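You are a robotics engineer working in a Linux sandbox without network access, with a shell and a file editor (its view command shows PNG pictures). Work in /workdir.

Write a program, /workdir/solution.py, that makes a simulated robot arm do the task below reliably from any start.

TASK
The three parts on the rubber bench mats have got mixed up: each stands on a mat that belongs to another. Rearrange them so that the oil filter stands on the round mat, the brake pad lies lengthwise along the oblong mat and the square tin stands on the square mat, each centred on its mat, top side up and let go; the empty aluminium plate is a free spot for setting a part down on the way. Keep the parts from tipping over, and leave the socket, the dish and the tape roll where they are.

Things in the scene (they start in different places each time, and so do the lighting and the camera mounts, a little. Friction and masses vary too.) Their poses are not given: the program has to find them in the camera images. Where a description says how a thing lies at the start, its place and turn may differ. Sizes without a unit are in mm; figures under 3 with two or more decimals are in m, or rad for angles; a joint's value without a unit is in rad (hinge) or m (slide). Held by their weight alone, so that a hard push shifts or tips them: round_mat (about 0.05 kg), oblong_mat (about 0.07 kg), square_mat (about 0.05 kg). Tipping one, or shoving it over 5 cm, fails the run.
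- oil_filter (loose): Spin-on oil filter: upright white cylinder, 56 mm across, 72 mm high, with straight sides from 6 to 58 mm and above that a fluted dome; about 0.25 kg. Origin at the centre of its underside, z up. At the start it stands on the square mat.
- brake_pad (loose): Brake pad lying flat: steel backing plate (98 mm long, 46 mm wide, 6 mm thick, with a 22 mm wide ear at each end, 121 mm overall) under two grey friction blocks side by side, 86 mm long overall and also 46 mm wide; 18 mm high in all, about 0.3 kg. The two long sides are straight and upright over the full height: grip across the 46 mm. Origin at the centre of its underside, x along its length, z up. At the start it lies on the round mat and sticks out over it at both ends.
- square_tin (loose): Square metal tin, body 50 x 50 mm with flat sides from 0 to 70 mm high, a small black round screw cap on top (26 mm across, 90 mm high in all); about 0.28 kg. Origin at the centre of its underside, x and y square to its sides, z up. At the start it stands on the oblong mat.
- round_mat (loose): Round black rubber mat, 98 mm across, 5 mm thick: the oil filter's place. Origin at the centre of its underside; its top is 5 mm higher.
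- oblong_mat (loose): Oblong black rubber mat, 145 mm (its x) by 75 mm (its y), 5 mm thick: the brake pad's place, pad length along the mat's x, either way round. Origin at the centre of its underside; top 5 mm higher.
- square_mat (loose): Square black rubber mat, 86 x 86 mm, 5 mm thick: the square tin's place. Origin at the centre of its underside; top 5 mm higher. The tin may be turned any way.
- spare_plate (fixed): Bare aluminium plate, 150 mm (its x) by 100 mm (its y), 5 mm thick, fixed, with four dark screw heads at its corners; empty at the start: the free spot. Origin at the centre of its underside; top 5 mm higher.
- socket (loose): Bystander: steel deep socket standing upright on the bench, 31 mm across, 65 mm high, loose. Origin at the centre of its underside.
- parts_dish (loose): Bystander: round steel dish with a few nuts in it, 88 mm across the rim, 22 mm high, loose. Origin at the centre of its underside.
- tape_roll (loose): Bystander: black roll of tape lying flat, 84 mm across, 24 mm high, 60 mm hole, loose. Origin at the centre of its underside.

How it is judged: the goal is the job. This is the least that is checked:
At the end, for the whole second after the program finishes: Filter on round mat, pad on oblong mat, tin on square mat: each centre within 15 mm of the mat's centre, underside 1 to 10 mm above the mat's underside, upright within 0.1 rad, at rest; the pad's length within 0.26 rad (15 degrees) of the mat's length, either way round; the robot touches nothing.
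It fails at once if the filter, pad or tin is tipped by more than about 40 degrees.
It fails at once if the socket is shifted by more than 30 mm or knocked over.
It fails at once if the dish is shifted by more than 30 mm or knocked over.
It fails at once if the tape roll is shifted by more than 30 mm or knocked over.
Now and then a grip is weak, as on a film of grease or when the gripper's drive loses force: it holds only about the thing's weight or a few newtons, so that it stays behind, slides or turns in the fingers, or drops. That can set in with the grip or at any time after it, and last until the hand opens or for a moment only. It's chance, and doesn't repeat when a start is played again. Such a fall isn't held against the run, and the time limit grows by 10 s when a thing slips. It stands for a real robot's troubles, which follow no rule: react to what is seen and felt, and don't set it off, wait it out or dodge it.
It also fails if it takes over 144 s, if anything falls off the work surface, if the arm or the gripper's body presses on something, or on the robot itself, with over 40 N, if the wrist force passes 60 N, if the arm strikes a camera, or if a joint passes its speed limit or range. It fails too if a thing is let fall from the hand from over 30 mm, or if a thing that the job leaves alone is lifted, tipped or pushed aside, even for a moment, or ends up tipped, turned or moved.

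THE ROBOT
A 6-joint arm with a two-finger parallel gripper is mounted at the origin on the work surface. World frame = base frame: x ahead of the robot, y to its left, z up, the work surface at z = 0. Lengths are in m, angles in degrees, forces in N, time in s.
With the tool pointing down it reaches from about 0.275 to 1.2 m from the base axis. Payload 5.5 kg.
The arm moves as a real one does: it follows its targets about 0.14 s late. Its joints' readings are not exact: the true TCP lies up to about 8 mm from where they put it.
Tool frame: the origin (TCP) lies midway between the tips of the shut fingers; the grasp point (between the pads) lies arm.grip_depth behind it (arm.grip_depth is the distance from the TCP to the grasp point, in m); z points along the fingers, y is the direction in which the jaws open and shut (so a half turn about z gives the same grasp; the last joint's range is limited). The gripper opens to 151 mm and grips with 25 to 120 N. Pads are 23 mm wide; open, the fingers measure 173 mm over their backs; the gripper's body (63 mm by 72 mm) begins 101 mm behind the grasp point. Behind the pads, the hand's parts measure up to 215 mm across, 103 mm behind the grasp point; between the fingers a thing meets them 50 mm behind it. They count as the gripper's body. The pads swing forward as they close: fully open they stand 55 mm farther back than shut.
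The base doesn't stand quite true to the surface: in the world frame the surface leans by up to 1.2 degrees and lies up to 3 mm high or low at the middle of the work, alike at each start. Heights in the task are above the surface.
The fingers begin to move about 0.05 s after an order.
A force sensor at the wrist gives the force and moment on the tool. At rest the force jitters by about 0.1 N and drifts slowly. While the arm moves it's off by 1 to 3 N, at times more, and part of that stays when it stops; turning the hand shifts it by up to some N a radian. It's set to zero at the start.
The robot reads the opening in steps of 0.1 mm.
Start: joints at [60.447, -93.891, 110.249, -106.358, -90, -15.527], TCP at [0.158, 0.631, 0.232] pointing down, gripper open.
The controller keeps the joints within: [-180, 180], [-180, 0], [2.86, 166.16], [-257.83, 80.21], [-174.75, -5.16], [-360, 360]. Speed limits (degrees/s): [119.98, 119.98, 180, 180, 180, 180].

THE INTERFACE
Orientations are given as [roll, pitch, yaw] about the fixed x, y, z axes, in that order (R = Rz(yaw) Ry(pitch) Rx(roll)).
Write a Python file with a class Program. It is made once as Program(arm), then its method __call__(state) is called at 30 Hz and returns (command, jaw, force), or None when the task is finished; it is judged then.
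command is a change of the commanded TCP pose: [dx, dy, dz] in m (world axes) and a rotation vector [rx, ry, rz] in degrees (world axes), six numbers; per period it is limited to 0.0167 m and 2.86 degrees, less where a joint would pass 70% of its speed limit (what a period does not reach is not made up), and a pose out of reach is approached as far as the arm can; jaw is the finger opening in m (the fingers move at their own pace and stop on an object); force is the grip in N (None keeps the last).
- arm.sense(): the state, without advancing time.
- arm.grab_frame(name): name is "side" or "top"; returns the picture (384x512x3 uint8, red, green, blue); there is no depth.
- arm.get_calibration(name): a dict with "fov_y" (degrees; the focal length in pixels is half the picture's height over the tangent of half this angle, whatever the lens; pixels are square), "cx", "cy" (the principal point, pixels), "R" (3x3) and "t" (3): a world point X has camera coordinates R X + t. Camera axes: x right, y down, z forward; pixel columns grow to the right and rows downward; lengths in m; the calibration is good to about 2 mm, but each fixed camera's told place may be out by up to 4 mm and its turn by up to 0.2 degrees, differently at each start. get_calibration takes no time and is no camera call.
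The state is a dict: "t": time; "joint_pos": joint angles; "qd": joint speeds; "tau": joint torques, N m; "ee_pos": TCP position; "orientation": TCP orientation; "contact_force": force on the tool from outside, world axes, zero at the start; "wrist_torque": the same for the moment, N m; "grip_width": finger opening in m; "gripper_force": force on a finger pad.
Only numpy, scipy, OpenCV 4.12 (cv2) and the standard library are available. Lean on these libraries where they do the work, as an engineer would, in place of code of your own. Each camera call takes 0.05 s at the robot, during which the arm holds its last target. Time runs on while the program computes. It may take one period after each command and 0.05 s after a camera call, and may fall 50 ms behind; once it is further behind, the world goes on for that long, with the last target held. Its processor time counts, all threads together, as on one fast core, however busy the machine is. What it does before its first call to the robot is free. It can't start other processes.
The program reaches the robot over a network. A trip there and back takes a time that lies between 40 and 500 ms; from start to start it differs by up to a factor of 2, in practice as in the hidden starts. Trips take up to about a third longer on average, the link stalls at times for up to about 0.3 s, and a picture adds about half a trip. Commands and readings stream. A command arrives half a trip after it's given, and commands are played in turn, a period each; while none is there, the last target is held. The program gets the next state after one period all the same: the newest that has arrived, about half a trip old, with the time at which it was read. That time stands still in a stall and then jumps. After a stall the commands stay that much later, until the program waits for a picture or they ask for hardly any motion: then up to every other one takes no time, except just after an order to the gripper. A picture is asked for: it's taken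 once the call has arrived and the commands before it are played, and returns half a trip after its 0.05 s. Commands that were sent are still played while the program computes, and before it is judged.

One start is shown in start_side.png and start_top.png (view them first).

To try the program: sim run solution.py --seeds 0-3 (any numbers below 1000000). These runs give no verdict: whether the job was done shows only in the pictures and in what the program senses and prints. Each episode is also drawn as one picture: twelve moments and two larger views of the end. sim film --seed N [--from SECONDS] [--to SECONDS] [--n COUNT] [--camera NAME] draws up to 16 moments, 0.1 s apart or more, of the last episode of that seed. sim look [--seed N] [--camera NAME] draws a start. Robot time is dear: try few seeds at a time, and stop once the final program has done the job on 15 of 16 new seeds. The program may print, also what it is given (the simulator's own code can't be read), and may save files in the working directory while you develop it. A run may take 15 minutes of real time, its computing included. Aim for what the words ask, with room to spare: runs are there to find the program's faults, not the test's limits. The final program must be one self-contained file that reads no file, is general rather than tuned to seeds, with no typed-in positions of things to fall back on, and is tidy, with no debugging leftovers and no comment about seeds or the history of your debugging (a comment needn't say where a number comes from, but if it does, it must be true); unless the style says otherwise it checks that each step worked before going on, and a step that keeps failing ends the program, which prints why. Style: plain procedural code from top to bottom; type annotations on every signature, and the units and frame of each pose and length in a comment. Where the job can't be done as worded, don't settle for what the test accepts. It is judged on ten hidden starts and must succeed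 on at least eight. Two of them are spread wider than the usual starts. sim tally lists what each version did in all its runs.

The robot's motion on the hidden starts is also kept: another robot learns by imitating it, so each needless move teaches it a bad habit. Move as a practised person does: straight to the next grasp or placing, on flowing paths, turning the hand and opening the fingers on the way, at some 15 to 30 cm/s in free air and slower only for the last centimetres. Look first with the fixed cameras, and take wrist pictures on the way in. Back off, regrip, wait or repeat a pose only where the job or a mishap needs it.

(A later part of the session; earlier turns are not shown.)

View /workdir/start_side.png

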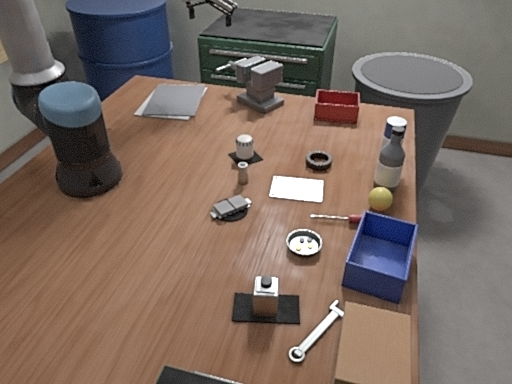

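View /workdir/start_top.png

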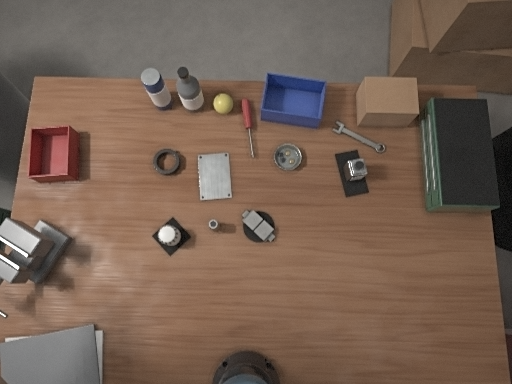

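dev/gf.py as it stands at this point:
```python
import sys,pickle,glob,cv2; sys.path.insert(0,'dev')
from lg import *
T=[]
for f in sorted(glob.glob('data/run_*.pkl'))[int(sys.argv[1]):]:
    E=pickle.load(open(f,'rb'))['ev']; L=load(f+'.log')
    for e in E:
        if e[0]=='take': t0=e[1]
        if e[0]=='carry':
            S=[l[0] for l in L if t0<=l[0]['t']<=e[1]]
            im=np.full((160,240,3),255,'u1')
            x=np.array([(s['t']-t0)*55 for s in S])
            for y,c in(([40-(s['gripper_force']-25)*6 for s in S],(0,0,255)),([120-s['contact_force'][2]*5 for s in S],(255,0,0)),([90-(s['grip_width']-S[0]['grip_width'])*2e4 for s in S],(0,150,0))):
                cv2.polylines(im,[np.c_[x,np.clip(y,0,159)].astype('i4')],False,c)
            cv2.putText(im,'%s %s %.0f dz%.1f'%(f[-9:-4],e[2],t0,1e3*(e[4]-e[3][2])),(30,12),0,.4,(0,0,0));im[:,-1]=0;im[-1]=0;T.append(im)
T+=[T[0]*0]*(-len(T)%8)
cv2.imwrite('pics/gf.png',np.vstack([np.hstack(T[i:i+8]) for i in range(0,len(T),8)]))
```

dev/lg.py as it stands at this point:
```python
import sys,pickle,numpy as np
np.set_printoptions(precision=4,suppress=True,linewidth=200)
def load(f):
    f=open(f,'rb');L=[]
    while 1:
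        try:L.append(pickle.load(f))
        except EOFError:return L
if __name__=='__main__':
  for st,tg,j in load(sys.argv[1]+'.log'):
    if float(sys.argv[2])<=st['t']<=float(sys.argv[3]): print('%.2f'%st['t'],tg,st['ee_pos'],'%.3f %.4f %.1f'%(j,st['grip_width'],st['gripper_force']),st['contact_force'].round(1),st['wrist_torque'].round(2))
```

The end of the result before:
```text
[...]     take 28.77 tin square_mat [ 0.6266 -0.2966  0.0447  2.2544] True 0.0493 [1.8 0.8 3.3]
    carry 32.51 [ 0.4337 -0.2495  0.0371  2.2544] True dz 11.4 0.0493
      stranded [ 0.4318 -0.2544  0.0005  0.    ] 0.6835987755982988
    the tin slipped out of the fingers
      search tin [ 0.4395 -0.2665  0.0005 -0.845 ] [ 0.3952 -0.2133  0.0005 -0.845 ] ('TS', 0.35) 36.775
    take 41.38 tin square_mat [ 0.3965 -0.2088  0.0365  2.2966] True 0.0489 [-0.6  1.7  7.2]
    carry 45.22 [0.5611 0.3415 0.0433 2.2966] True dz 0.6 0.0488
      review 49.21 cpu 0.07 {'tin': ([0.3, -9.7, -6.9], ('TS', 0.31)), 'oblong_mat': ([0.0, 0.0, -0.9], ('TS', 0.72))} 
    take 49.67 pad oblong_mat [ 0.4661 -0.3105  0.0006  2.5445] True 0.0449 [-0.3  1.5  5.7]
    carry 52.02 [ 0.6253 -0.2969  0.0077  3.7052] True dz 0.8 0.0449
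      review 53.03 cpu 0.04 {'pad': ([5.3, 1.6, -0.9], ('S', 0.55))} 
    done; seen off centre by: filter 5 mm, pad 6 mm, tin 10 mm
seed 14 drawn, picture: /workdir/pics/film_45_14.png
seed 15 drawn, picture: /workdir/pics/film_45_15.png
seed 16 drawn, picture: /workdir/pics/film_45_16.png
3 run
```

```bash
cd /workdir; python3 dev/gf.py 0; python3 dev/lg.py data/run_1799224638392712608.pkl 22.3 22.9; echo; python3 dev/lg.py data/run_1799224638392712608.pkl 24.7 26; echo;  python3 dev/lg.py data/run_1799224638314707592.pkl 28.7 32.7; sim film --seed 15 --from 24.5 --to 29 --n 12 --camera side; sim film --seed 16 --from 30 --to 36 --n 12 --camera side
```

View /workdir/pics/film_45_15.png

View /workdir/pics/film_45_16.png

```text
22.32 [0.4551 0.0862 0.0311 2.7798] [0.4552 0.0858 0.0314] 0.000 0.0551 23.6 [-9.5 -4.6 14.3] [-1.75  3.38 -0.02]
22.35 [0.4551 0.0862 0.0314 2.7798] [0.4552 0.0858 0.0314] 0.000 0.0551 23.6 [-9.7 -4.5 14.5] [-1.74  3.39 -0.02]
22.38 [0.4551 0.0862 0.0321 2.7798] [0.4552 0.0858 0.0314] 0.000 0.0551 23.6 [-9.5 -4.6 14.4] [-1.74  3.39 -0.03]
22.42 [0.4551 0.0862 0.0335 2.7798] [0.4552 0.0858 0.0314] 0.000 0.0551 23.6 [-9.5 -4.8 14.3] [-1.74  3.39 -0.03]
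22.44 [0.4551 0.0862 0.0358 2.7798] [0.4552 0.0858 0.0314] 0.000 0.0551 23.6 [-9.4 -4.7 14.2] [-1.73  3.38 -0.02]
22.48 [0.4551 0.0862 0.039  2.7798] [0.4552 0.0858 0.0314] 0.000 0.0551 23.8 [-9.1 -4.4 13. ] [-1.74  3.19 -0.02]
22.52 [0.4551 0.0862 0.0433 2.7798] [0.4551 0.0858 0.0315] 0.000 0.0551 24.6 [-6.9 -4.8  9.2] [-1.77  2.52 -0.02]
22.55 [0.4551 0.0862 0.0484 2.7798] [0.455  0.0859 0.0316] 0.000 0.0549 26.8 [ 0.3 -1.3 -2.9] [-0.11 -0.12  0.01]
22.58 [0.4551 0.0862 0.0541 2.7798] [0.4549 0.0862 0.032 ] 0.000 0.0549 26.8 [-0.5 -0.3 -3.7] [ 0.08 -0.04  0.  ]
22.62 [0.4553 0.0862 0.0601 2.7798] [0.4547 0.0863 0.0329] 0.000 0.0549 26.8 [-0.6 -0.8 -4.2] [ 0.05 -0.02 -0.  ]
22.65 [0.4556 0.0862 0.0658 2.7798] [0.4546 0.0863 0.0344] 0.000 0.0549 26.8 [-1.1 -0.8 -5. ] [ 0.04 -0.02  0.01]
22.68 [0.4563 0.0862 0.0709 2.7798] [0.4545 0.0863 0.0367] 0.000 0.0549 26.8 [-1.3 -0.7 -5. ] [ 0.03 -0.03 -0.  ]
22.72 [0.4576 0.0861 0.0751 2.7798] [0.4544 0.0863 0.0399] 0.000 0.0549 26.8 [-0.9 -0.5 -5.5] [ 0.04 -0.03 -0.  ]
22.74 [0.4595 0.086  0.0784 2.7798] [0.4544 0.0863 0.0428] 0.000 0.0549 26.8 [-1.2 -0.2 -5.5] [ 0.03 -0.03  0.  ]
22.78 [0.4623 0.0858 0.0806 2.7798] [0.4546 0.0863 0.0484] 0.000 0.0549 26.8 [-1.1  1.  -3.8] [0.03 0.   0.  ]
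22.81 [0.466  0.0856 0.082  2.7798] [0.4547 0.0863 0.0522] 0.000 0.0549 26.8 [-1.1  0.8 -3. ] [ 0.03  0.02 -0.  ]
22.85 [0.4707 0.0853 0.0828 2.7798] [0.4553 0.0863 0.0586] 0.000 0.0549 26.8 [-1.5  0.3 -2.4] [ 0.03  0.05 -0.01]
22.88 [0.4763 0.085  0.083  2.7798] [0.456  0.0862 0.0636] 0.000 0.0549 26.8 [-1.5  0.4 -2.5] [ 0.04  0.1  -0.  ]

24.72 [0.6764 0.0734 0.0465 2.7798] [0.6761 0.0735 0.0477] 0.000 0.0549 29.9 [-0.7 -0.4 -3.2] [ 0.03 -0.04 -0.  ]
24.75 [0.6764 0.0734 0.0464 2.7798] [0.6761 0.0735 0.0476] 0.000 0.0549 29.9 [-0.9 -0.2 -3.1] [ 0.03 -0.05  0.  ]
24.78 [0.6764 0.0734 0.0463 2.7798] [0.6761 0.0734 0.0475] 0.000 0.0549 29.9 [-1.1 -0.5 -3.1] [ 0.04 -0.05 -0.  ]
24.82 [0.6764 0.0734 0.0461 2.7798] [0.6761 0.0735 0.0473] 0.000 0.0549 29.9 [-0.7 -0.4 -3.2] [ 0.03 -0.05  0.01]
24.85 [0.6764 0.0734 0.0459 2.7798] [0.6761 0.0735 0.0471] 0.000 0.0549 29.9 [-0.8 -0.4 -2.9] [ 0.03 -0.05  0.  ]
24.88 [0.6764 0.0734 0.0456 2.7798] [0.6761 0.0735 0.0468] 0.000 0.0549 29.9 [-1.  -0.3 -3.3] [ 0.03 -0.05  0.  ]
24.92 [0.6764 0.0734 0.0454 2.7798] [0.6761 0.0735 0.0466] 0.000 0.0549 29.9 [-0.6 -0.5 -3.1] [ 0.03 -0.04 -0.  ]
24.94 [0.6764 0.0734 0.0452 2.7798] [0.6761 0.0735 0.0464] 0.000 0.0549 29.9 [-0.9 -0.5 -2.9] [ 0.03 -0.03 -0.  ]
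24.98 [0.6764 0.0734 0.045  2.7798] [0.6761 0.0735 0.0462] 0.000 0.0549 29.9 [-0.8 -0.3 -3. ] [ 0.03 -0.04  0.  ]
25.02 [0.6764 0.0734 0.0448 2.7798] [0.6761 0.0734 0.046 ] 0.000 0.0549 29.9 [-0.5 -0.3 -3. ] [ 0.03 -0.03  0.  ]
25.05 [0.6764 0.0734 0.0446 2.7798] [0.6761 0.0735 0.0458] 0.000 0.0549 29.9 [-0.7 -0.1 -2.7] [ 0.03 -0.03  0.01]
25.08 [0.6764 0.0734 0.0444 2.7798] [0.6761 0.0735 0.0456] 0.000 0.0549 29.9 [-0.9 -0.3 -3.3] [ 0.03 -0.03 -0.  ]
25.11 [0.6764 0.0734 0.0442 2.7798] [0.6761 0.0735 0.0454] 0.000 0.0549 29.9 [-0.6 -0.4 -2.9] [ 0.03 -0.04  0.  ]
25.15 [0.6764 0.0734 0.044  2.7798] [0.6761 0.0735 0.0452] 0.000 0.0549 29.9 [-0.9 -0.3 -3. ] [ 0.03 -0.03 -0.  ]
25.18 [0.6764 0.0734 0.0438 2.7798] [0.6761 0.0734 0.045 ] 0.000 0.0549 29.9 [-0.8 -0.1 -2.9] [ 0.03 -0.03 -0.  ]
25.22 [0.6764 0.0734 0.0436 2.7798] [0.6761 0.0735 0.0448] 0.000 0.0549 29.9 [-0.6  0.1 -3. ] [ 0.03 -0.03 -0.  ]
25.25 [0.6764 0.0734 0.0434 2.7798] [0.6761 0.0735 0.0446] 0.000 0.0549 29.9 [-0.4 -0.  -2.7] [ 0.03 -0.03 -0.01]
25.28 [0.6764 0.0734 0.0432 2.7798] [0.6761 0.0735 0.0444] 0.000 0.0549 29.9 [-0.8  0.  -2.9] [ 0.03 -0.03 -0.01]
25.32 [0.6764 0.0734 0.043  2.7798] [0.6761 0.0735 0.0442] 0.000 0.0549 29.9 [-0.7  0.  -3.1] [ 0.02 -0.04  0.  ]
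25.35 [0.6764 0.0734 0.0427 2.7798] [0.6761 0.0735 0.0439] 0.000 0.0549 29.9 [-0.8 -0.4 -3. ] [ 0.03 -0.03 -0.  ]
25.38 [0.6764 0.0734 0.0425 2.7798] [0.6761 0.0735 0.0437] 0.000 0.0549 29.9 [-0.7 -0.3 -2.9] [ 0.02 -0.04  0.01]
25.42 [0.6764 0.0734 0.0423 2.7798] [0.6761 0.0735 0.0435] 0.000 0.0549 29.9 [-0.8 -0.1 -2.7] [ 0.02 -0.04 -0.  ]
25.45 [0.6764 0.0734 0.0421 2.7798] [0.6761 0.0735 0.0433] 0.000 0.0549 29.9 [-0.6 -0.2 -2.8] [ 0.03 -0.03 -0.  ]
25.48 [0.6764 0.0734 0.0419 2.7798] [0.6761 0.0735 0.0431] 0.000 0.0549 29.9 [-0.7 -0.2 -3.1] [ 0.03 -0.03  0.01]
25.51 [0.6764 0.0734 0.0418 2.7798] [0.6761 0.0735 0.043 ] 0.000 0.0549 29.9 [-0.8 -0.3 -3. ] [ 0.03 -0.03 -0.  ]
25.54 [0.6764 0.0734 0.0416 2.7798] [0.6761 0.0735 0.0428] 0.000 0.0549 29.9 [-0.6 -0.4 -3. ] [ 0.03 -0.03  0.  ]
25.58 [0.6764 0.0734 0.0413 2.7798] [0.6761 0.0735 0.0425] 0.000 0.0549 29.9 [-0.7 -0.3 -2.7] [ 0.03 -0.02  0.01]
25.61 [0.6764 0.0734 0.0411 2.7798] [0.6761 0.0735 0.0423] 0.000 0.0549 29.9 [-0.8 -0.3 -2.9] [ 0.04 -0.03  0.01]
25.65 [0.6764 0.0734 0.0409 2.7798] [0.6761 0.0735 0.0421] 0.000 0.0549 29.9 [-0.7 -0.3 -3.2] [ 0.03 -0.04 -0.  ]
25.68 [0.6764 0.0734 0.0407 2.7798] [0.6761 0.0735 0.0419] 0.000 0.0549 29.9 [-1.  -0.4 -3. ] [ 0.03 -0.03  0.  ]
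25.71 [0.6764 0.0734 0.0406 2.7798] [0.6761 0.0735 0.0418] 0.000 0.0549 30.0 [-1.1 -0.2 -1.6] [ 0.07  0.13 -0.  ]
25.75 [0.6764 0.0734 0.0406 2.7798] [0.6762 0.0735 0.0416] 0.080 0.0549 30.2 [-1.9  0.3  0.4] [ 0.18  0.41 -0.02]
25.78 [0.6764 0.0734 0.0406 2.7798] [0.6762 0.0735 0.0414] 0.080 0.0549 30.4 [-2.5  0.6  2.5] [ 0.25  0.63 -0.02]
25.82 [0.6764 0.0734 0.0406 2.7798] [0.6763 0.0735 0.0413] 0.080 0.0549 30.6 [-3.2  0.7  4.1] [ 0.33  0.85 -0.03]
25.85 [0.6764 0.0734 0.0406 2.7798] [0.6764 0.0735 0.0412] 0.080 0.0549 30.8 [-3.8  1.   6.1] [ 0.4   1.1  -0.04]
25.88 [0.6764 0.0734 0.0406 2.7798] [0.6764 0.0735 0.0411] 0.080 0.0556 17.1 [-0.1 -1.   0.9] [-0.15 -0.33  0.01]
25.92 [0.6764 0.0734 0.0406 2.7798] [0.6764 0.0734 0.0409] 0.080 0.0600 0.0 [-1.2 -0.3  0.4] [ 0.02 -0.01  0.  ]
25.95 [0.6764 0.0734 0.0409 2.7798] [0.6764 0.0734 0.0408] 0.080 0.0653 0.9 [-1.   2.2 -0.9] [0.86 0.15 0.03]
25.96 [0.6764 0.0734 0.0417 2.7798] [0.6764 0.0735 0.0407] 0.080 0.0666 0.1 [-1.1 -0.2 -0.2] [-0.02 -0.01  0.  ]
25.96 [0.6764 0.0734 0.0431 2.7798] [0.6764 0.0735 0.0407] 0.080 0.0666 0.1 [-1.1 -0.2 -0.2] [-0.02 -0.01  0.  ]

28.70 [ 0.6266 -0.2966  0.0447  2.2544] [ 0.627  -0.2967  0.0451] 0.000 0.0493 26.9 [ 1.5 -0.1  1.6] [-0.05 -0.58 -0.01]
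28.74 [ 0.6266 -0.2966  0.0447  2.2544] [ 0.627  -0.2967  0.0451] 0.000 0.0493 27.0 [1.9 0.4 3.1] [ 0.22 -0.6   0.02]
28.77 [ 0.6266 -0.2966  0.0448  2.2544] [ 0.627  -0.2967  0.0451] 0.000 0.0493 26.9 [1.8 0.8 3.3] [ 0.23 -0.55  0.02]
28.81 [ 0.6266 -0.2966  0.0451  2.2544] [ 0.627  -0.2967  0.0451] 0.000 0.0493 27.0 [1.8 0.7 3.4] [ 0.24 -0.55  0.02]
28.84 [ 0.6266 -0.2966  0.0458  2.2544] [ 0.627  -0.2967  0.0451] 0.000 0.0493 27.0 [1.4 0.7 3.3] [ 0.24 -0.55  0.01]
28.88 [ 0.6266 -0.2966  0.0472  2.2544] [ 0.627  -0.2967  0.0451] 0.000 0.0493 27.0 [1.6 0.5 3.1] [ 0.24 -0.56  0.02]
28.90 [ 0.6266 -0.2966  0.0495  2.2544] [ 0.627  -0.2967  0.0451] 0.000 0.0493 27.0 [1.6 0.4 2.8] [ 0.22 -0.59  0.02]
28.93 [ 0.6266 -0.2966  0.0529  2.2544] [ 0.627  -0.2967  0.0451] 0.000 0.0493 26.8 [2.5 0.1 1.3] [ 0.1  -0.81 -0.01]
28.98 [ 0.6266 -0.2966  0.0572  2.2544] [ 0.6268 -0.2966  0.0452] 0.000 0.0493 26.4 [ 1.1  0.1 -2.5] [-0.01 -0.14  0.01]
29.01 [ 0.6266 -0.2966  0.0625  2.2544] [ 0.6266 -0.2965  0.0454] 0.000 0.0493 26.4 [ 0.9  0.3 -3.7] [ 0.04 -0.04  0.01]
29.04 [ 0.6266 -0.2966  0.0684  2.2544] [ 0.6264 -0.2963  0.0462] 0.000 0.0493 26.4 [ 0.3  0.4 -4. ] [ 0.05 -0.05  0.02]
29.07 [ 0.6266 -0.2966  0.0747  2.2544] [ 0.6263 -0.2963  0.0476] 0.000 0.0493 26.4 [ 0.1  0.5 -4.5] [ 0.04 -0.06  0.01]
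29.10 [ 0.6265 -0.2965  0.081   2.2544] [ 0.6262 -0.2962  0.0491] 0.000 0.0493 26.4 [ 0.8  0.3 -3.8] [ 0.04 -0.08  0.02]
29.14 [ 0.6261 -0.2964  0.087   2.2544] [ 0.6261 -0.2962  0.0528] 0.000 0.0493 26.4 [ 0.2  0.8 -3.6] [ 0.03 -0.06  0.01]
29.17 [ 0.6254 -0.2963  0.0922  2.2544] [ 0.6261 -0.2962  0.0556] 0.000 0.0493 26.4 [ 0.3  1.  -3.4] [ 0.05 -0.05  0.02]
29.20 [ 0.6242 -0.296   0.0966  2.2544] [ 0.6261 -0.2962  0.06  ] 0.000 0.0493 26.4 [ 0.3  1.3 -2.7] [ 0.04 -0.06  0.01]
29.24 [ 0.6223 -0.2955  0.0999  2.2544] [ 0.6262 -0.2962  0.0665] 0.000 0.0493 26.4 [ 1.3  1.2 -2.7] [ 0.04 -0.08  0.01]
29.27 [ 0.6196 -0.2948  0.1022  2.2544] [ 0.6262 -0.2963  0.0721] 0.000 0.0493 26.4 [ 1.3  0.9 -2.3] [ 0.03 -0.1   0.  ]
29.30 [ 0.6159 -0.294   0.1036  2.2544] [ 0.6261 -0.2963  0.0764] 0.000 0.0493 26.4 [ 1.5  1.  -2.7] [ 0.03 -0.14  0.02]
29.34 [ 0.6113 -0.2928  0.1044  2.2544] [ 0.6257 -0.2963  0.0833] 0.000 0.0493 26.4 [ 1.7 -0.  -2.2] [ 0.   -0.21  0.01]
29.38 [ 0.6058 -0.2915  0.1047  2.2544] [ 0.625  -0.2962  0.0883] 0.000 0.0493 26.4 [ 1.4 -0.4 -1.3] [-0.01 -0.27  0.01]
29.41 [ 0.5993 -0.2899  0.1047  2.2544] [ 0.6238 -0.296   0.0927] 0.000 0.0493 26.4 [ 0.3 -0.1 -0.1] [-0.03 -0.3   0.01]
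29.44 [ 0.592  -0.2881  0.1047  2.2544] [ 0.6219 -0.2956  0.0963] 0.000 0.0493 26.4 [ 1.4  0.1 -0.9] [-0.04 -0.36  0.01]
29.47 [ 0.5841 -0.2862  0.1047  2.2544] [ 0.6201 -0.2951  0.0985] 0.000 0.0493 26.4 [ 1.3 -0.4 -1. ] [-0.05 -0.37  0.01]
29.51 [ 0.5756 -0.2841  0.1047  2.2544] [ 0.6158 -0.2941  0.101 ] 0.000 0.0493 26.4 [ 2.6  0.2 -1.7] [-0.04 -0.39  0.02]
29.53 [ 0.5668 -0.282   0.1047  2.2544] [ 0.6127 -0.2933  0.1021] 0.000 0.0493 26.4 [ 2.6 -0.4 -2.2] [-0.06 -0.4   0.  ]
29.57 [ 0.5577 -0.2797  0.1047  2.2544] [ 0.6064 -0.2918  0.1033] 0.000 0.0493 26.4 [ 2.2  0.6 -2.5] [-0.05 -0.4   0.01]
29.61 [ 0.5486 -0.2775  0.1047  2.2544] [ 0.6004 -0.2904  0.1039] 0.000 0.0493 26.4 [ 0.9 -0.2 -2. ] [-0.04 -0.35  0.  ]
29.64 [ 0.5394 -0.2753  0.1047  2.2544] [ 0.5936 -0.2887  0.1043] 0.000 0.0493 26.4 [ 1.6  0.7 -2.1] [-0.03 -0.33  0.02]
29.67 [ 0.5302 -0.273   0.1047  2.2544] [ 0.5881 -0.2874  0.1044] 0.000 0.0493 26.4 [ 0.9  1.2 -3.5] [-0.02 -0.29  0.01]
29.71 [ 0.521  -0.2708  0.1047  2.2544] [ 0.5782 -0.285   0.1046] 0.000 0.0493 26.4 [ 2.  -0.4 -2.7] [-0.   -0.23  0.01]
29.74 [ 0.5118 -0.2685  0.1047  2.2544] [ 0.5698 -0.2829  0.1047] 0.000 0.0493 26.4 [ 1.2 -0.1 -2.3] [ 0.   -0.17  0.  ]
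29.77 [ 0.5027 -0.2663  0.1047  2.2544] [ 0.5611 -0.2808  0.1047] 0.000 0.0493 26.4 [ 0.4 -0.4 -2.4] [ 0.01 -0.14  0.  ]
29.81 [ 0.4936 -0.2641  0.1047  2.2544] [ 0.5522 -0.2786  0.1048] 0.000 0.0493 26.4 [ 1.1  2.  -2.9] [ 0.02 -0.11  0.01]
29.84 [ 0.4848 -0.2619  0.1047  2.2544] [ 0.5433 -0.2765  0.1048] 0.000 0.0493 26.4 [ 0.6  1.3 -2.1] [ 0.03 -0.1   0.01]
29.87 [ 0.4763 -0.2599  0.1047  2.2544] [ 0.5365 -0.2748  0.1049] 0.000 0.0493 26.4 [ 0.4  1.1 -1.4] [ 0.03 -0.09  0.02]
29.91 [ 0.4683 -0.2579  0.1047  2.2544] [ 0.5251 -0.2721  0.1049] 0.000 0.0493 26.4 [ 1.7  1.2 -2.5] [ 0.04 -0.08  0.  ]
29.93 [ 0.4611 -0.2561  0.1047  2.2544] [ 0.5183 -0.2704  0.1049] 0.000 0.0493 26.4 [ 1.2 -0.6 -1.7] [ 0.02 -0.06  0.  ]
29.98 [ 0.4546 -0.2546  0.1046  2.2544] [ 0.5069 -0.2676  0.1049] 0.000 0.0493 26.4 [ 1.5  0.4 -1. ] [ 0.05 -0.02  0.01]
29.98 [ 0.449  -0.2532  0.1042  2.2544] [ 0.5047 -0.2671  0.1049] 0.000 0.0493 26.4 [ 2.4  0.7 -1.4] [ 0.05 -0.01  0.01]
30.04 [ 0.4445 -0.2521  0.103   2.2544] [ 0.4893 -0.2633  0.1049] 0.000 0.0493 26.4 [ 1.6  1.1 -2.1] [0.06 0.06 0.01]
30.07 [ 0.4408 -0.2512  0.1009  2.2544] [ 0.4811 -0.2612  0.1049] 0.000 0.0493 26.4 [-2.1  1.7 -2.9] [0.13 0.56 0.01]
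30.10 [ 0.4381 -0.2505  0.0975  2.2544] [ 0.4757 -0.2598  0.1048] 0.000 0.0493 26.4 [-0.9  0.8 -2.8] [0.16 0.27 0.01]
30.14 [ 0.4362 -0.2501  0.093   2.2544] [ 0.4678 -0.2579  0.1047] 0.000 0.0493 26.4 [-0.3  0.4 -2.7] [0.07 0.06 0.  ]
30.18 [ 0.4349 -0.2498  0.0874  2.2544] [ 0.4619 -0.2564  0.1046] 0.000 0.0493 26.4 [-0.1 -0.2 -2.7] [0.08 0.08 0.01]
30.21 [ 0.4342 -0.2496  0.0812  2.2544] [ 0.4564 -0.2551  0.1042] 0.000 0.0493 26.4 [-0.9  0.5 -1.8] [0.08 0.13 0.  ]
30.23 [ 0.4339 -0.2495  0.0746  2.2544] [ 0.4527 -0.2542  0.1036] 0.000 0.0493 26.4 [-0.8 -0.  -1.3] [0.08 0.17 0.01]
30.27 [ 0.4338 -0.2495  0.0683  2.2544] [ 0.4473 -0.2529  0.1017] 0.000 0.0493 26.4 [-0.4 -0.3 -0.9] [ 0.1   0.21 -0.  ]
30.31 [ 0.4337 -0.2495  0.0625  2.2544] [ 0.4437 -0.2521  0.0993] 0.000 0.0493 26.4 [-0.1  0.5 -0.5] [0.12 0.21 0.01]
30.34 [ 0.4337 -0.2495  0.0574  2.2544] [ 0.4409 -0.2514  0.096 ] 0.000 0.0493 26.4 [-1.3  0.9 -1.6] [0.11 0.19 0.01]
30.38 [ 0.4337 -0.2495  0.0533  2.2544] [ 0.4388 -0.2509  0.0917] 0.000 0.0493 26.4 [-0.8  0.2 -0.2] [0.1  0.15 0.01]
30.40 [ 0.4337 -0.2495  0.0502  2.2544] [ 0.4375 -0.2506  0.088 ] 0.000 0.0493 26.4 [-0.4  0.3 -1. ] [0.08 0.11 0.01]
30.44 [ 0.4337 -0.2495  0.0478  2.2544] [ 0.436  -0.2502  0.0811] 0.000 0.0493 26.4 [-0.3  1.3 -1.4] [0.08 0.07 0.02]
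30.48 [ 0.4337 -0.2495  0.046   2.2544] [ 0.4352 -0.2499  0.0754] 0.000 0.0493 26.4 [-0.3  0.1 -2.7] [0.06 0.04 0.01]
30.50 [ 0.4337 -0.2495  0.0446  2.2544] [ 0.4347 -0.2498  0.0712] 0.000 0.0493 26.4 [-0.6  0.  -2.3] [0.06 0.   0.02]
30.54 [ 0.4337 -0.2495  0.0434  2.2544] [ 0.4342 -0.2495  0.0645] 0.000 0.0493 26.4 [ 0.   0.3 -2.9] [ 0.05 -0.02  0.01]
30.57 [ 0.4337 -0.2495  0.0425  2.2544] [ 0.434  -0.2494  0.0609] 0.000 0.0493 26.4 [ 0.5  0.3 -2.5] [ 0.05 -0.04 -0.  ]
30.61 [ 0.4337 -0.2495  0.0417  2.2544] [ 0.4337 -0.2492  0.0558] 0.000 0.0493 26.4 [-0.1 -1.3 -3.3] [ 0.05 -0.04  0.01]
30.64 [ 0.434  -0.2495  0.0577  2.2544] [ 0.4341 -0.2496  0.0531] 0.000 0.0493 32.7 [-8.  13.1 58.4] [ 4.62  3.21 -0.08]
30.68 [ 0.4341 -0.2496  0.0681  2.2544] [ 0.435  -0.2508  0.0517] 0.000 0.0493 32.9 [-7.3 10.3 55.1] [ 3.57  3.11 -0.1 ]
30.71 [ 0.4341 -0.2496  0.0621  2.2544] [ 0.4354 -0.2514  0.0502] 0.000 0.0493 33.3 [-7.3  9.9 51.1] [ 3.25  2.96 -0.11]
30.74 [ 0.4341 -0.2496  0.0591  2.2544] [ 0.4355 -0.2516  0.0486] 0.000 0.0493 33.6 [-7.3  9.8 46.7] [ 2.94  2.75 -0.1 ]
30.77 [ 0.4341 -0.2496  0.0561  2.2544] [ 0.4354 -0.2515  0.0479] 0.000 0.0493 33.3 [-5.   7.1 35.7] [ 1.96  1.8  -0.07]
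30.80 [ 0.4341 -0.2496  0.0561  2.2544] [ 0.4348 -0.2507  0.0486] 0.000 0.0493 29.2 [ 0.1 -0.2 -6.4] [0.15 0.16 0.01]
30.84 [ 0.4341 -0.2496  0.0561  2.2544] [ 0.4337 -0.2493  0.0524] 0.000 0.0493 29.1 [-0.7  0.7 -1.9] [0.38 0.19 0.  ]
30.88 [ 0.4341 -0.2496  0.0561  2.2544] [ 0.4339 -0.2494  0.0558] 0.000 0.0493 29.2 [ 0.8 -0.7  1.2] [ 0.04 -0.07 -0.  ]
30.91 [ 0.4341 -0.2496  0.0561  2.2544] [ 0.4343 -0.2498  0.0577] 0.000 0.0493 29.2 [0.5 0.  1. ] [-0.04 -0.13  0.01]
30.94 [ 0.4341 -0.2496  0.0561  2.2544] [ 0.4345 -0.25    0.058 ] 0.000 0.0493 29.2 [ 0.6 -0.4 -1. ] [-0.06 -0.13  0.01]
30.98 [ 0.4341 -0.2496  0.0561  2.2544] [ 0.4344 -0.2498  0.0576] 0.000 0.0493 29.2 [ 0.6  0.2 -1.7] [ 0.04 -0.07  0.01]
31.01 [ 0.4341 -0.2496  0.0561  2.2544] [ 0.4342 -0.2496  0.057 ] 0.000 0.0493 29.2 [ 0.8  0.2 -2.8] [ 0.06 -0.06  0.01]
31.03 [ 0.4341 -0.2496  0.0561  2.2544] [ 0.4341 -0.2495  0.0567] 0.000 0.0493 29.2 [ 1.   0.4 -2.7] [ 0.06 -0.06  0.  ]
31.07 [ 0.4341 -0.2496  0.0561  2.2544] [ 0.434  -0.2494  0.0564] 0.000 0.0493 29.2 [ 0.9  0.3 -2.7] [ 0.06 -0.07  0.01]
31.10 [ 0.4341 -0.2496  0.0561  2.2544] [ 0.434  -0.2494  0.0562] 0.000 0.0493 29.2 [ 0.9  0.3 -2.5] [ 0.04 -0.07  0.01]
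31.14 [ 0.4341 -0.2496  0.0561  2.2544] [ 0.434  -0.2494  0.056 ] 0.000 0.0493 29.2 [ 0.6  0.2 -2.3] [ 0.05 -0.07  0.01]
31.17 [ 0.4341 -0.2496  0.0558  2.2544] [ 0.434  -0.2494  0.056 ] 0.000 0.0493 29.2 [ 0.7  0.3 -2.5] [ 0.04 -0.07  0.02]
31.21 [ 0.4341 -0.2496  0.0555  2.2544] [ 0.434  -0.2494  0.056 ] 0.000 0.0493 29.2 [ 1.   0.1 -2.4] [ 0.04 -0.07  0.01]
31.23 [ 0.4341 -0.2496  0.0552  2.2544] [ 0.434  -0.2494  0.0559] 0.000 0.0493 29.2 [ 0.8  0.3 -2.2] [ 0.04 -0.07  0.01]
31.27 [ 0.4341 -0.2496  0.0549  2.2544] [ 0.434  -0.2494  0.0559] 0.000 0.0493 29.2 [ 0.8  0.2 -2.3] [ 0.04 -0.06  0.01]
31.31 [ 0.4341 -0.2496  0.0547  2.2544] [ 0.434  -0.2494  0.0559] 0.000 0.0493 29.2 [ 0.5  0.3 -2.1] [ 0.04 -0.07  0.01]
31.33 [ 0.4341 -0.2496  0.0546  2.2544] [ 0.434  -0.2494  0.0558] 0.000 0.0493 29.2 [ 0.6  0.4 -2.2] [ 0.04 -0.07  0.02]
31.38 [ 0.4341 -0.2496  0.0544  2.2544] [ 0.434  -0.2494  0.0556] 0.000 0.0493 29.2 [ 0.5  0.4 -2.1] [ 0.04 -0.08  0.01]
31.40 [ 0.4341 -0.2496  0.0542  2.2544] [ 0.434  -0.2494  0.0554] 0.000 0.0493 29.2 [ 0.7  0.2 -2. ] [ 0.04 -0.08  0.01]
31.43 [ 0.4341 -0.2496  0.054   2.2544] [ 0.434  -0.2494  0.0552] 0.000 0.0493 29.2 [ 0.5  0.3 -2.4] [ 0.04 -0.08  0.02]
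31.48 [ 0.4341 -0.2496  0.0537  2.2544] [ 0.434  -0.2494  0.0549] 0.000 0.0493 29.2 [ 0.8  0.5 -2.5] [ 0.05 -0.08  0.01]
31.50 [ 0.4341 -0.2496  0.0535  2.2544] [ 0.434  -0.2494  0.0547] 0.000 0.0493 29.2 [ 1.   0.3 -2.6] [ 0.04 -0.08  0.01]
31.53 [ 0.4341 -0.2496  0.0533  2.2544] [ 0.434  -0.2494  0.0545] 0.000 0.0493 29.2 [ 0.8  0.5 -2.2] [ 0.04 -0.09  0.02]
31.57 [ 0.4341 -0.2496  0.0531  2.2544] [ 0.434  -0.2494  0.0543] 0.000 0.0493 29.2 [ 1.   0.3 -2.3] [ 0.04 -0.08  0.02]
31.60 [ 0.4341 -0.2496  0.0529  2.2544] [ 0.434  -0.2494  0.0541] 0.000 0.0493 29.2 [ 0.8  0.5 -2. ] [ 0.04 -0.08  0.01]
31.63 [ 0.4341 -0.2496  0.0527  2.2544] [ 0.434  -0.2494  0.0539] 0.000 0.0493 29.2 [ 0.7  0.3 -2. ] [ 0.04 -0.08  0.01]
31.68 [ 0.4341 -0.2496  0.0524  2.2544] [ 0.434  -0.2494  0.0536] 0.000 0.0493 29.2 [ 0.9  0.7 -2.4] [ 0.04 -0.09  0.01]
31.71 [ 0.4341 -0.2496  0.0522  2.2544] [ 0.434  -0.2494  0.0534] 0.000 0.0493 29.2 [ 0.6  0.6 -2.2] [ 0.05 -0.09  0.01]
31.74 [ 0.4341 -0.2496  0.052   2.2544] [ 0.434  -0.2494  0.0532] 0.000 0.0493 29.2 [ 1.   0.2 -2.3] [ 0.04 -0.08  0.01]
31.77 [ 0.4341 -0.2496  0.0519  2.2544] [ 0.434  -0.2494  0.0531] 0.000 0.0493 29.2 [ 0.8  0.5 -2.5] [ 0.04 -0.08  0.01]
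31.80 [ 0.4341 -0.2496  0.0517  2.2544] [ 0.434  -0.2494  0.0529] 0.000 0.0493 29.2 [ 1.   0.  -2.4] [ 0.04 -0.08  0.01]
31.84 [ 0.4341 -0.2496  0.0514  2.2544] [ 0.434  -0.2494  0.0526] 0.000 0.0493 29.2 [ 0.9  0.5 -2.1] [ 0.04 -0.08  0.01]
31.88 [ 0.4341 -0.2496  0.0512  2.2544] [ 0.434  -0.2494  0.0524] 0.000 0.0493 29.2 [ 1.   0.2 -2.1] [ 0.03 -0.08  0.02]
31.91 [ 0.4341 -0.2496  0.051   2.2544] [ 0.434  -0.2494  0.0522] 0.000 0.0493 29.2 [ 1.1  0.3 -2.2] [ 0.04 -0.09  0.  ]
31.93 [ 0.4341 -0.2496  0.0508  2.2544] [ 0.434  -0.2494  0.052 ] 0.000 0.0493 29.2 [ 0.9  0.3 -1.9] [ 0.03 -0.09  0.01]
31.97 [ 0.4341 -0.2496  0.0506  2.2544] [ 0.434  -0.2494  0.0518] 0.000 0.0493 29.2 [ 0.7  0.2 -2. ] [ 0.04 -0.08  0.01]
32.01 [ 0.4341 -0.2496  0.0503  2.2544] [ 0.434  -0.2494  0.0515] 0.000 0.0493 29.2 [ 1.2  0.  -1.8] [ 0.03 -0.08  0.01]
32.04 [ 0.4341 -0.2496  0.0501  2.2544] [ 0.434  -0.2494  0.0513] 0.000 0.0493 29.2 [ 1.2  0.3 -2. ] [ 0.04 -0.08  0.01]
32.07 [ 0.4341 -0.2496  0.05    2.2544] [ 0.434  -0.2494  0.0512] 0.000 0.0493 29.2 [ 0.9  0.1 -2. ] [ 0.04 -0.08  0.  ]
32.10 [ 0.4341 -0.2496  0.0498  2.2544] [ 0.434  -0.2494  0.051 ] 0.000 0.0493 29.2 [ 0.7  0.5 -1.8] [ 0.04 -0.08  0.01]
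32.14 [ 0.4341 -0.2496  0.0495  2.2544] [ 0.434  -0.2494  0.0507] 0.000 0.0493 29.2 [ 0.7  0.2 -2.4] [ 0.03 -0.08  0.02]
32.17 [ 0.4341 -0.2496  0.0493  2.2544] [ 0.434  -0.2494  0.0505] 0.000 0.0493 29.2 [ 1.   0.3 -2.3] [ 0.04 -0.07  0.01]
32.21 [ 0.4341 -0.2496  0.0491  2.2544] [ 0.434  -0.2494  0.0503] 0.000 0.0493 29.2 [ 0.6 -0.2 -2.4] [ 0.04 -0.06  0.01]
32.24 [ 0.4341 -0.2496  0.0489  2.2544] [ 0.434  -0.2494  0.0501] 0.000 0.0493 29.2 [ 0.8 -0.1 -2.1] [ 0.03 -0.07  0.01]
32.27 [ 0.4341 -0.2496  0.0487  2.2544] [ 0.434  -0.2494  0.0499] 0.000 0.0493 29.2 [ 0.8 -0.  -2.2] [ 0.04 -0.07  0.01]
32.31 [ 0.4341 -0.2496  0.0484  2.2544] [ 0.434  -0.2494  0.0496] 0.000 0.0493 29.2 [ 0.8  0.4 -2.3] [ 0.03 -0.07  0.01]
32.33 [ 0.4341 -0.2496  0.0483  2.2544] [ 0.434  -0.2494  0.0495] 0.000 0.0493 29.2 [ 0.7  0.2 -2.4] [ 0.04 -0.07  0.01]
32.38 [ 0.4341 -0.2496  0.048   2.2544] [ 0.434  -0.2494  0.0492] 0.000 0.0493 29.2 [ 1.   0.3 -2.2] [ 0.04 -0.07  0.01]
32.41 [ 0.4341 -0.2496  0.0478  2.2544] [ 0.434  -0.2494  0.049 ] 0.000 0.0493 29.2 [ 0.5  0.  -2.1] [ 0.04 -0.07  0.01]
32.44 [ 0.4341 -0.2496  0.0476  2.2544] [ 0.434  -0.2494  0.0488] 0.000 0.0493 29.2 [ 0.5  0.3 -2.2] [ 0.04 -0.08  0.01]
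32.48 [ 0.4341 -0.2496  0.0474  2.2544] [ 0.434  -0.2494  0.0486] 0.000 0.0493 29.3 [ 0.2  0.4 -0.6] [0.11 0.02 0.01]
32.51 [ 0.4341 -0.2496  0.0474  2.2544] [ 0.434  -0.2494  0.0485] 0.080 0.0493 29.6 [-0.4  1.6  2. ] [0.44 0.32 0.01]
32.54 [ 0.4341 -0.2496  0.0474  2.2544] [ 0.4341 -0.2495  0.0483] 0.080 0.0493 29.8 [-0.9  2.3  4.5] [ 0.66  0.49 -0.01]
32.58 [ 0.4341 -0.2496  0.0474  2.2544] [ 0.4341 -0.2496  0.0482] 0.080 0.0493 30.0 [-1.1  2.5  6.2] [ 0.74  0.56 -0.01]
32.60 [ 0.4341 -0.2496  0.0474  2.2544] [ 0.4342 -0.2496  0.0481] 0.080 0.0493 30.1 [-1.3  2.7  7.5] [ 0.8   0.62 -0.01]
32.63 [ 0.4341 -0.2496  0.0474  2.2544] [ 0.4342 -0.2497  0.0479] 0.080 0.0519 0.0 [0.3 0.1 0. ] [ 0.02 -0.    0.  ]
32.67 [ 0.4341 -0.2496  0.0475  2.2544] [ 0.4342 -0.2496  0.0477] 0.080 0.0583 0.0 [1.2 0.3 0.2] [ 0.04 -0.05  0.  ]
picture: /workdir/pics/part_0_15.png
picture: /workdir/pics/part_1_16.png
```

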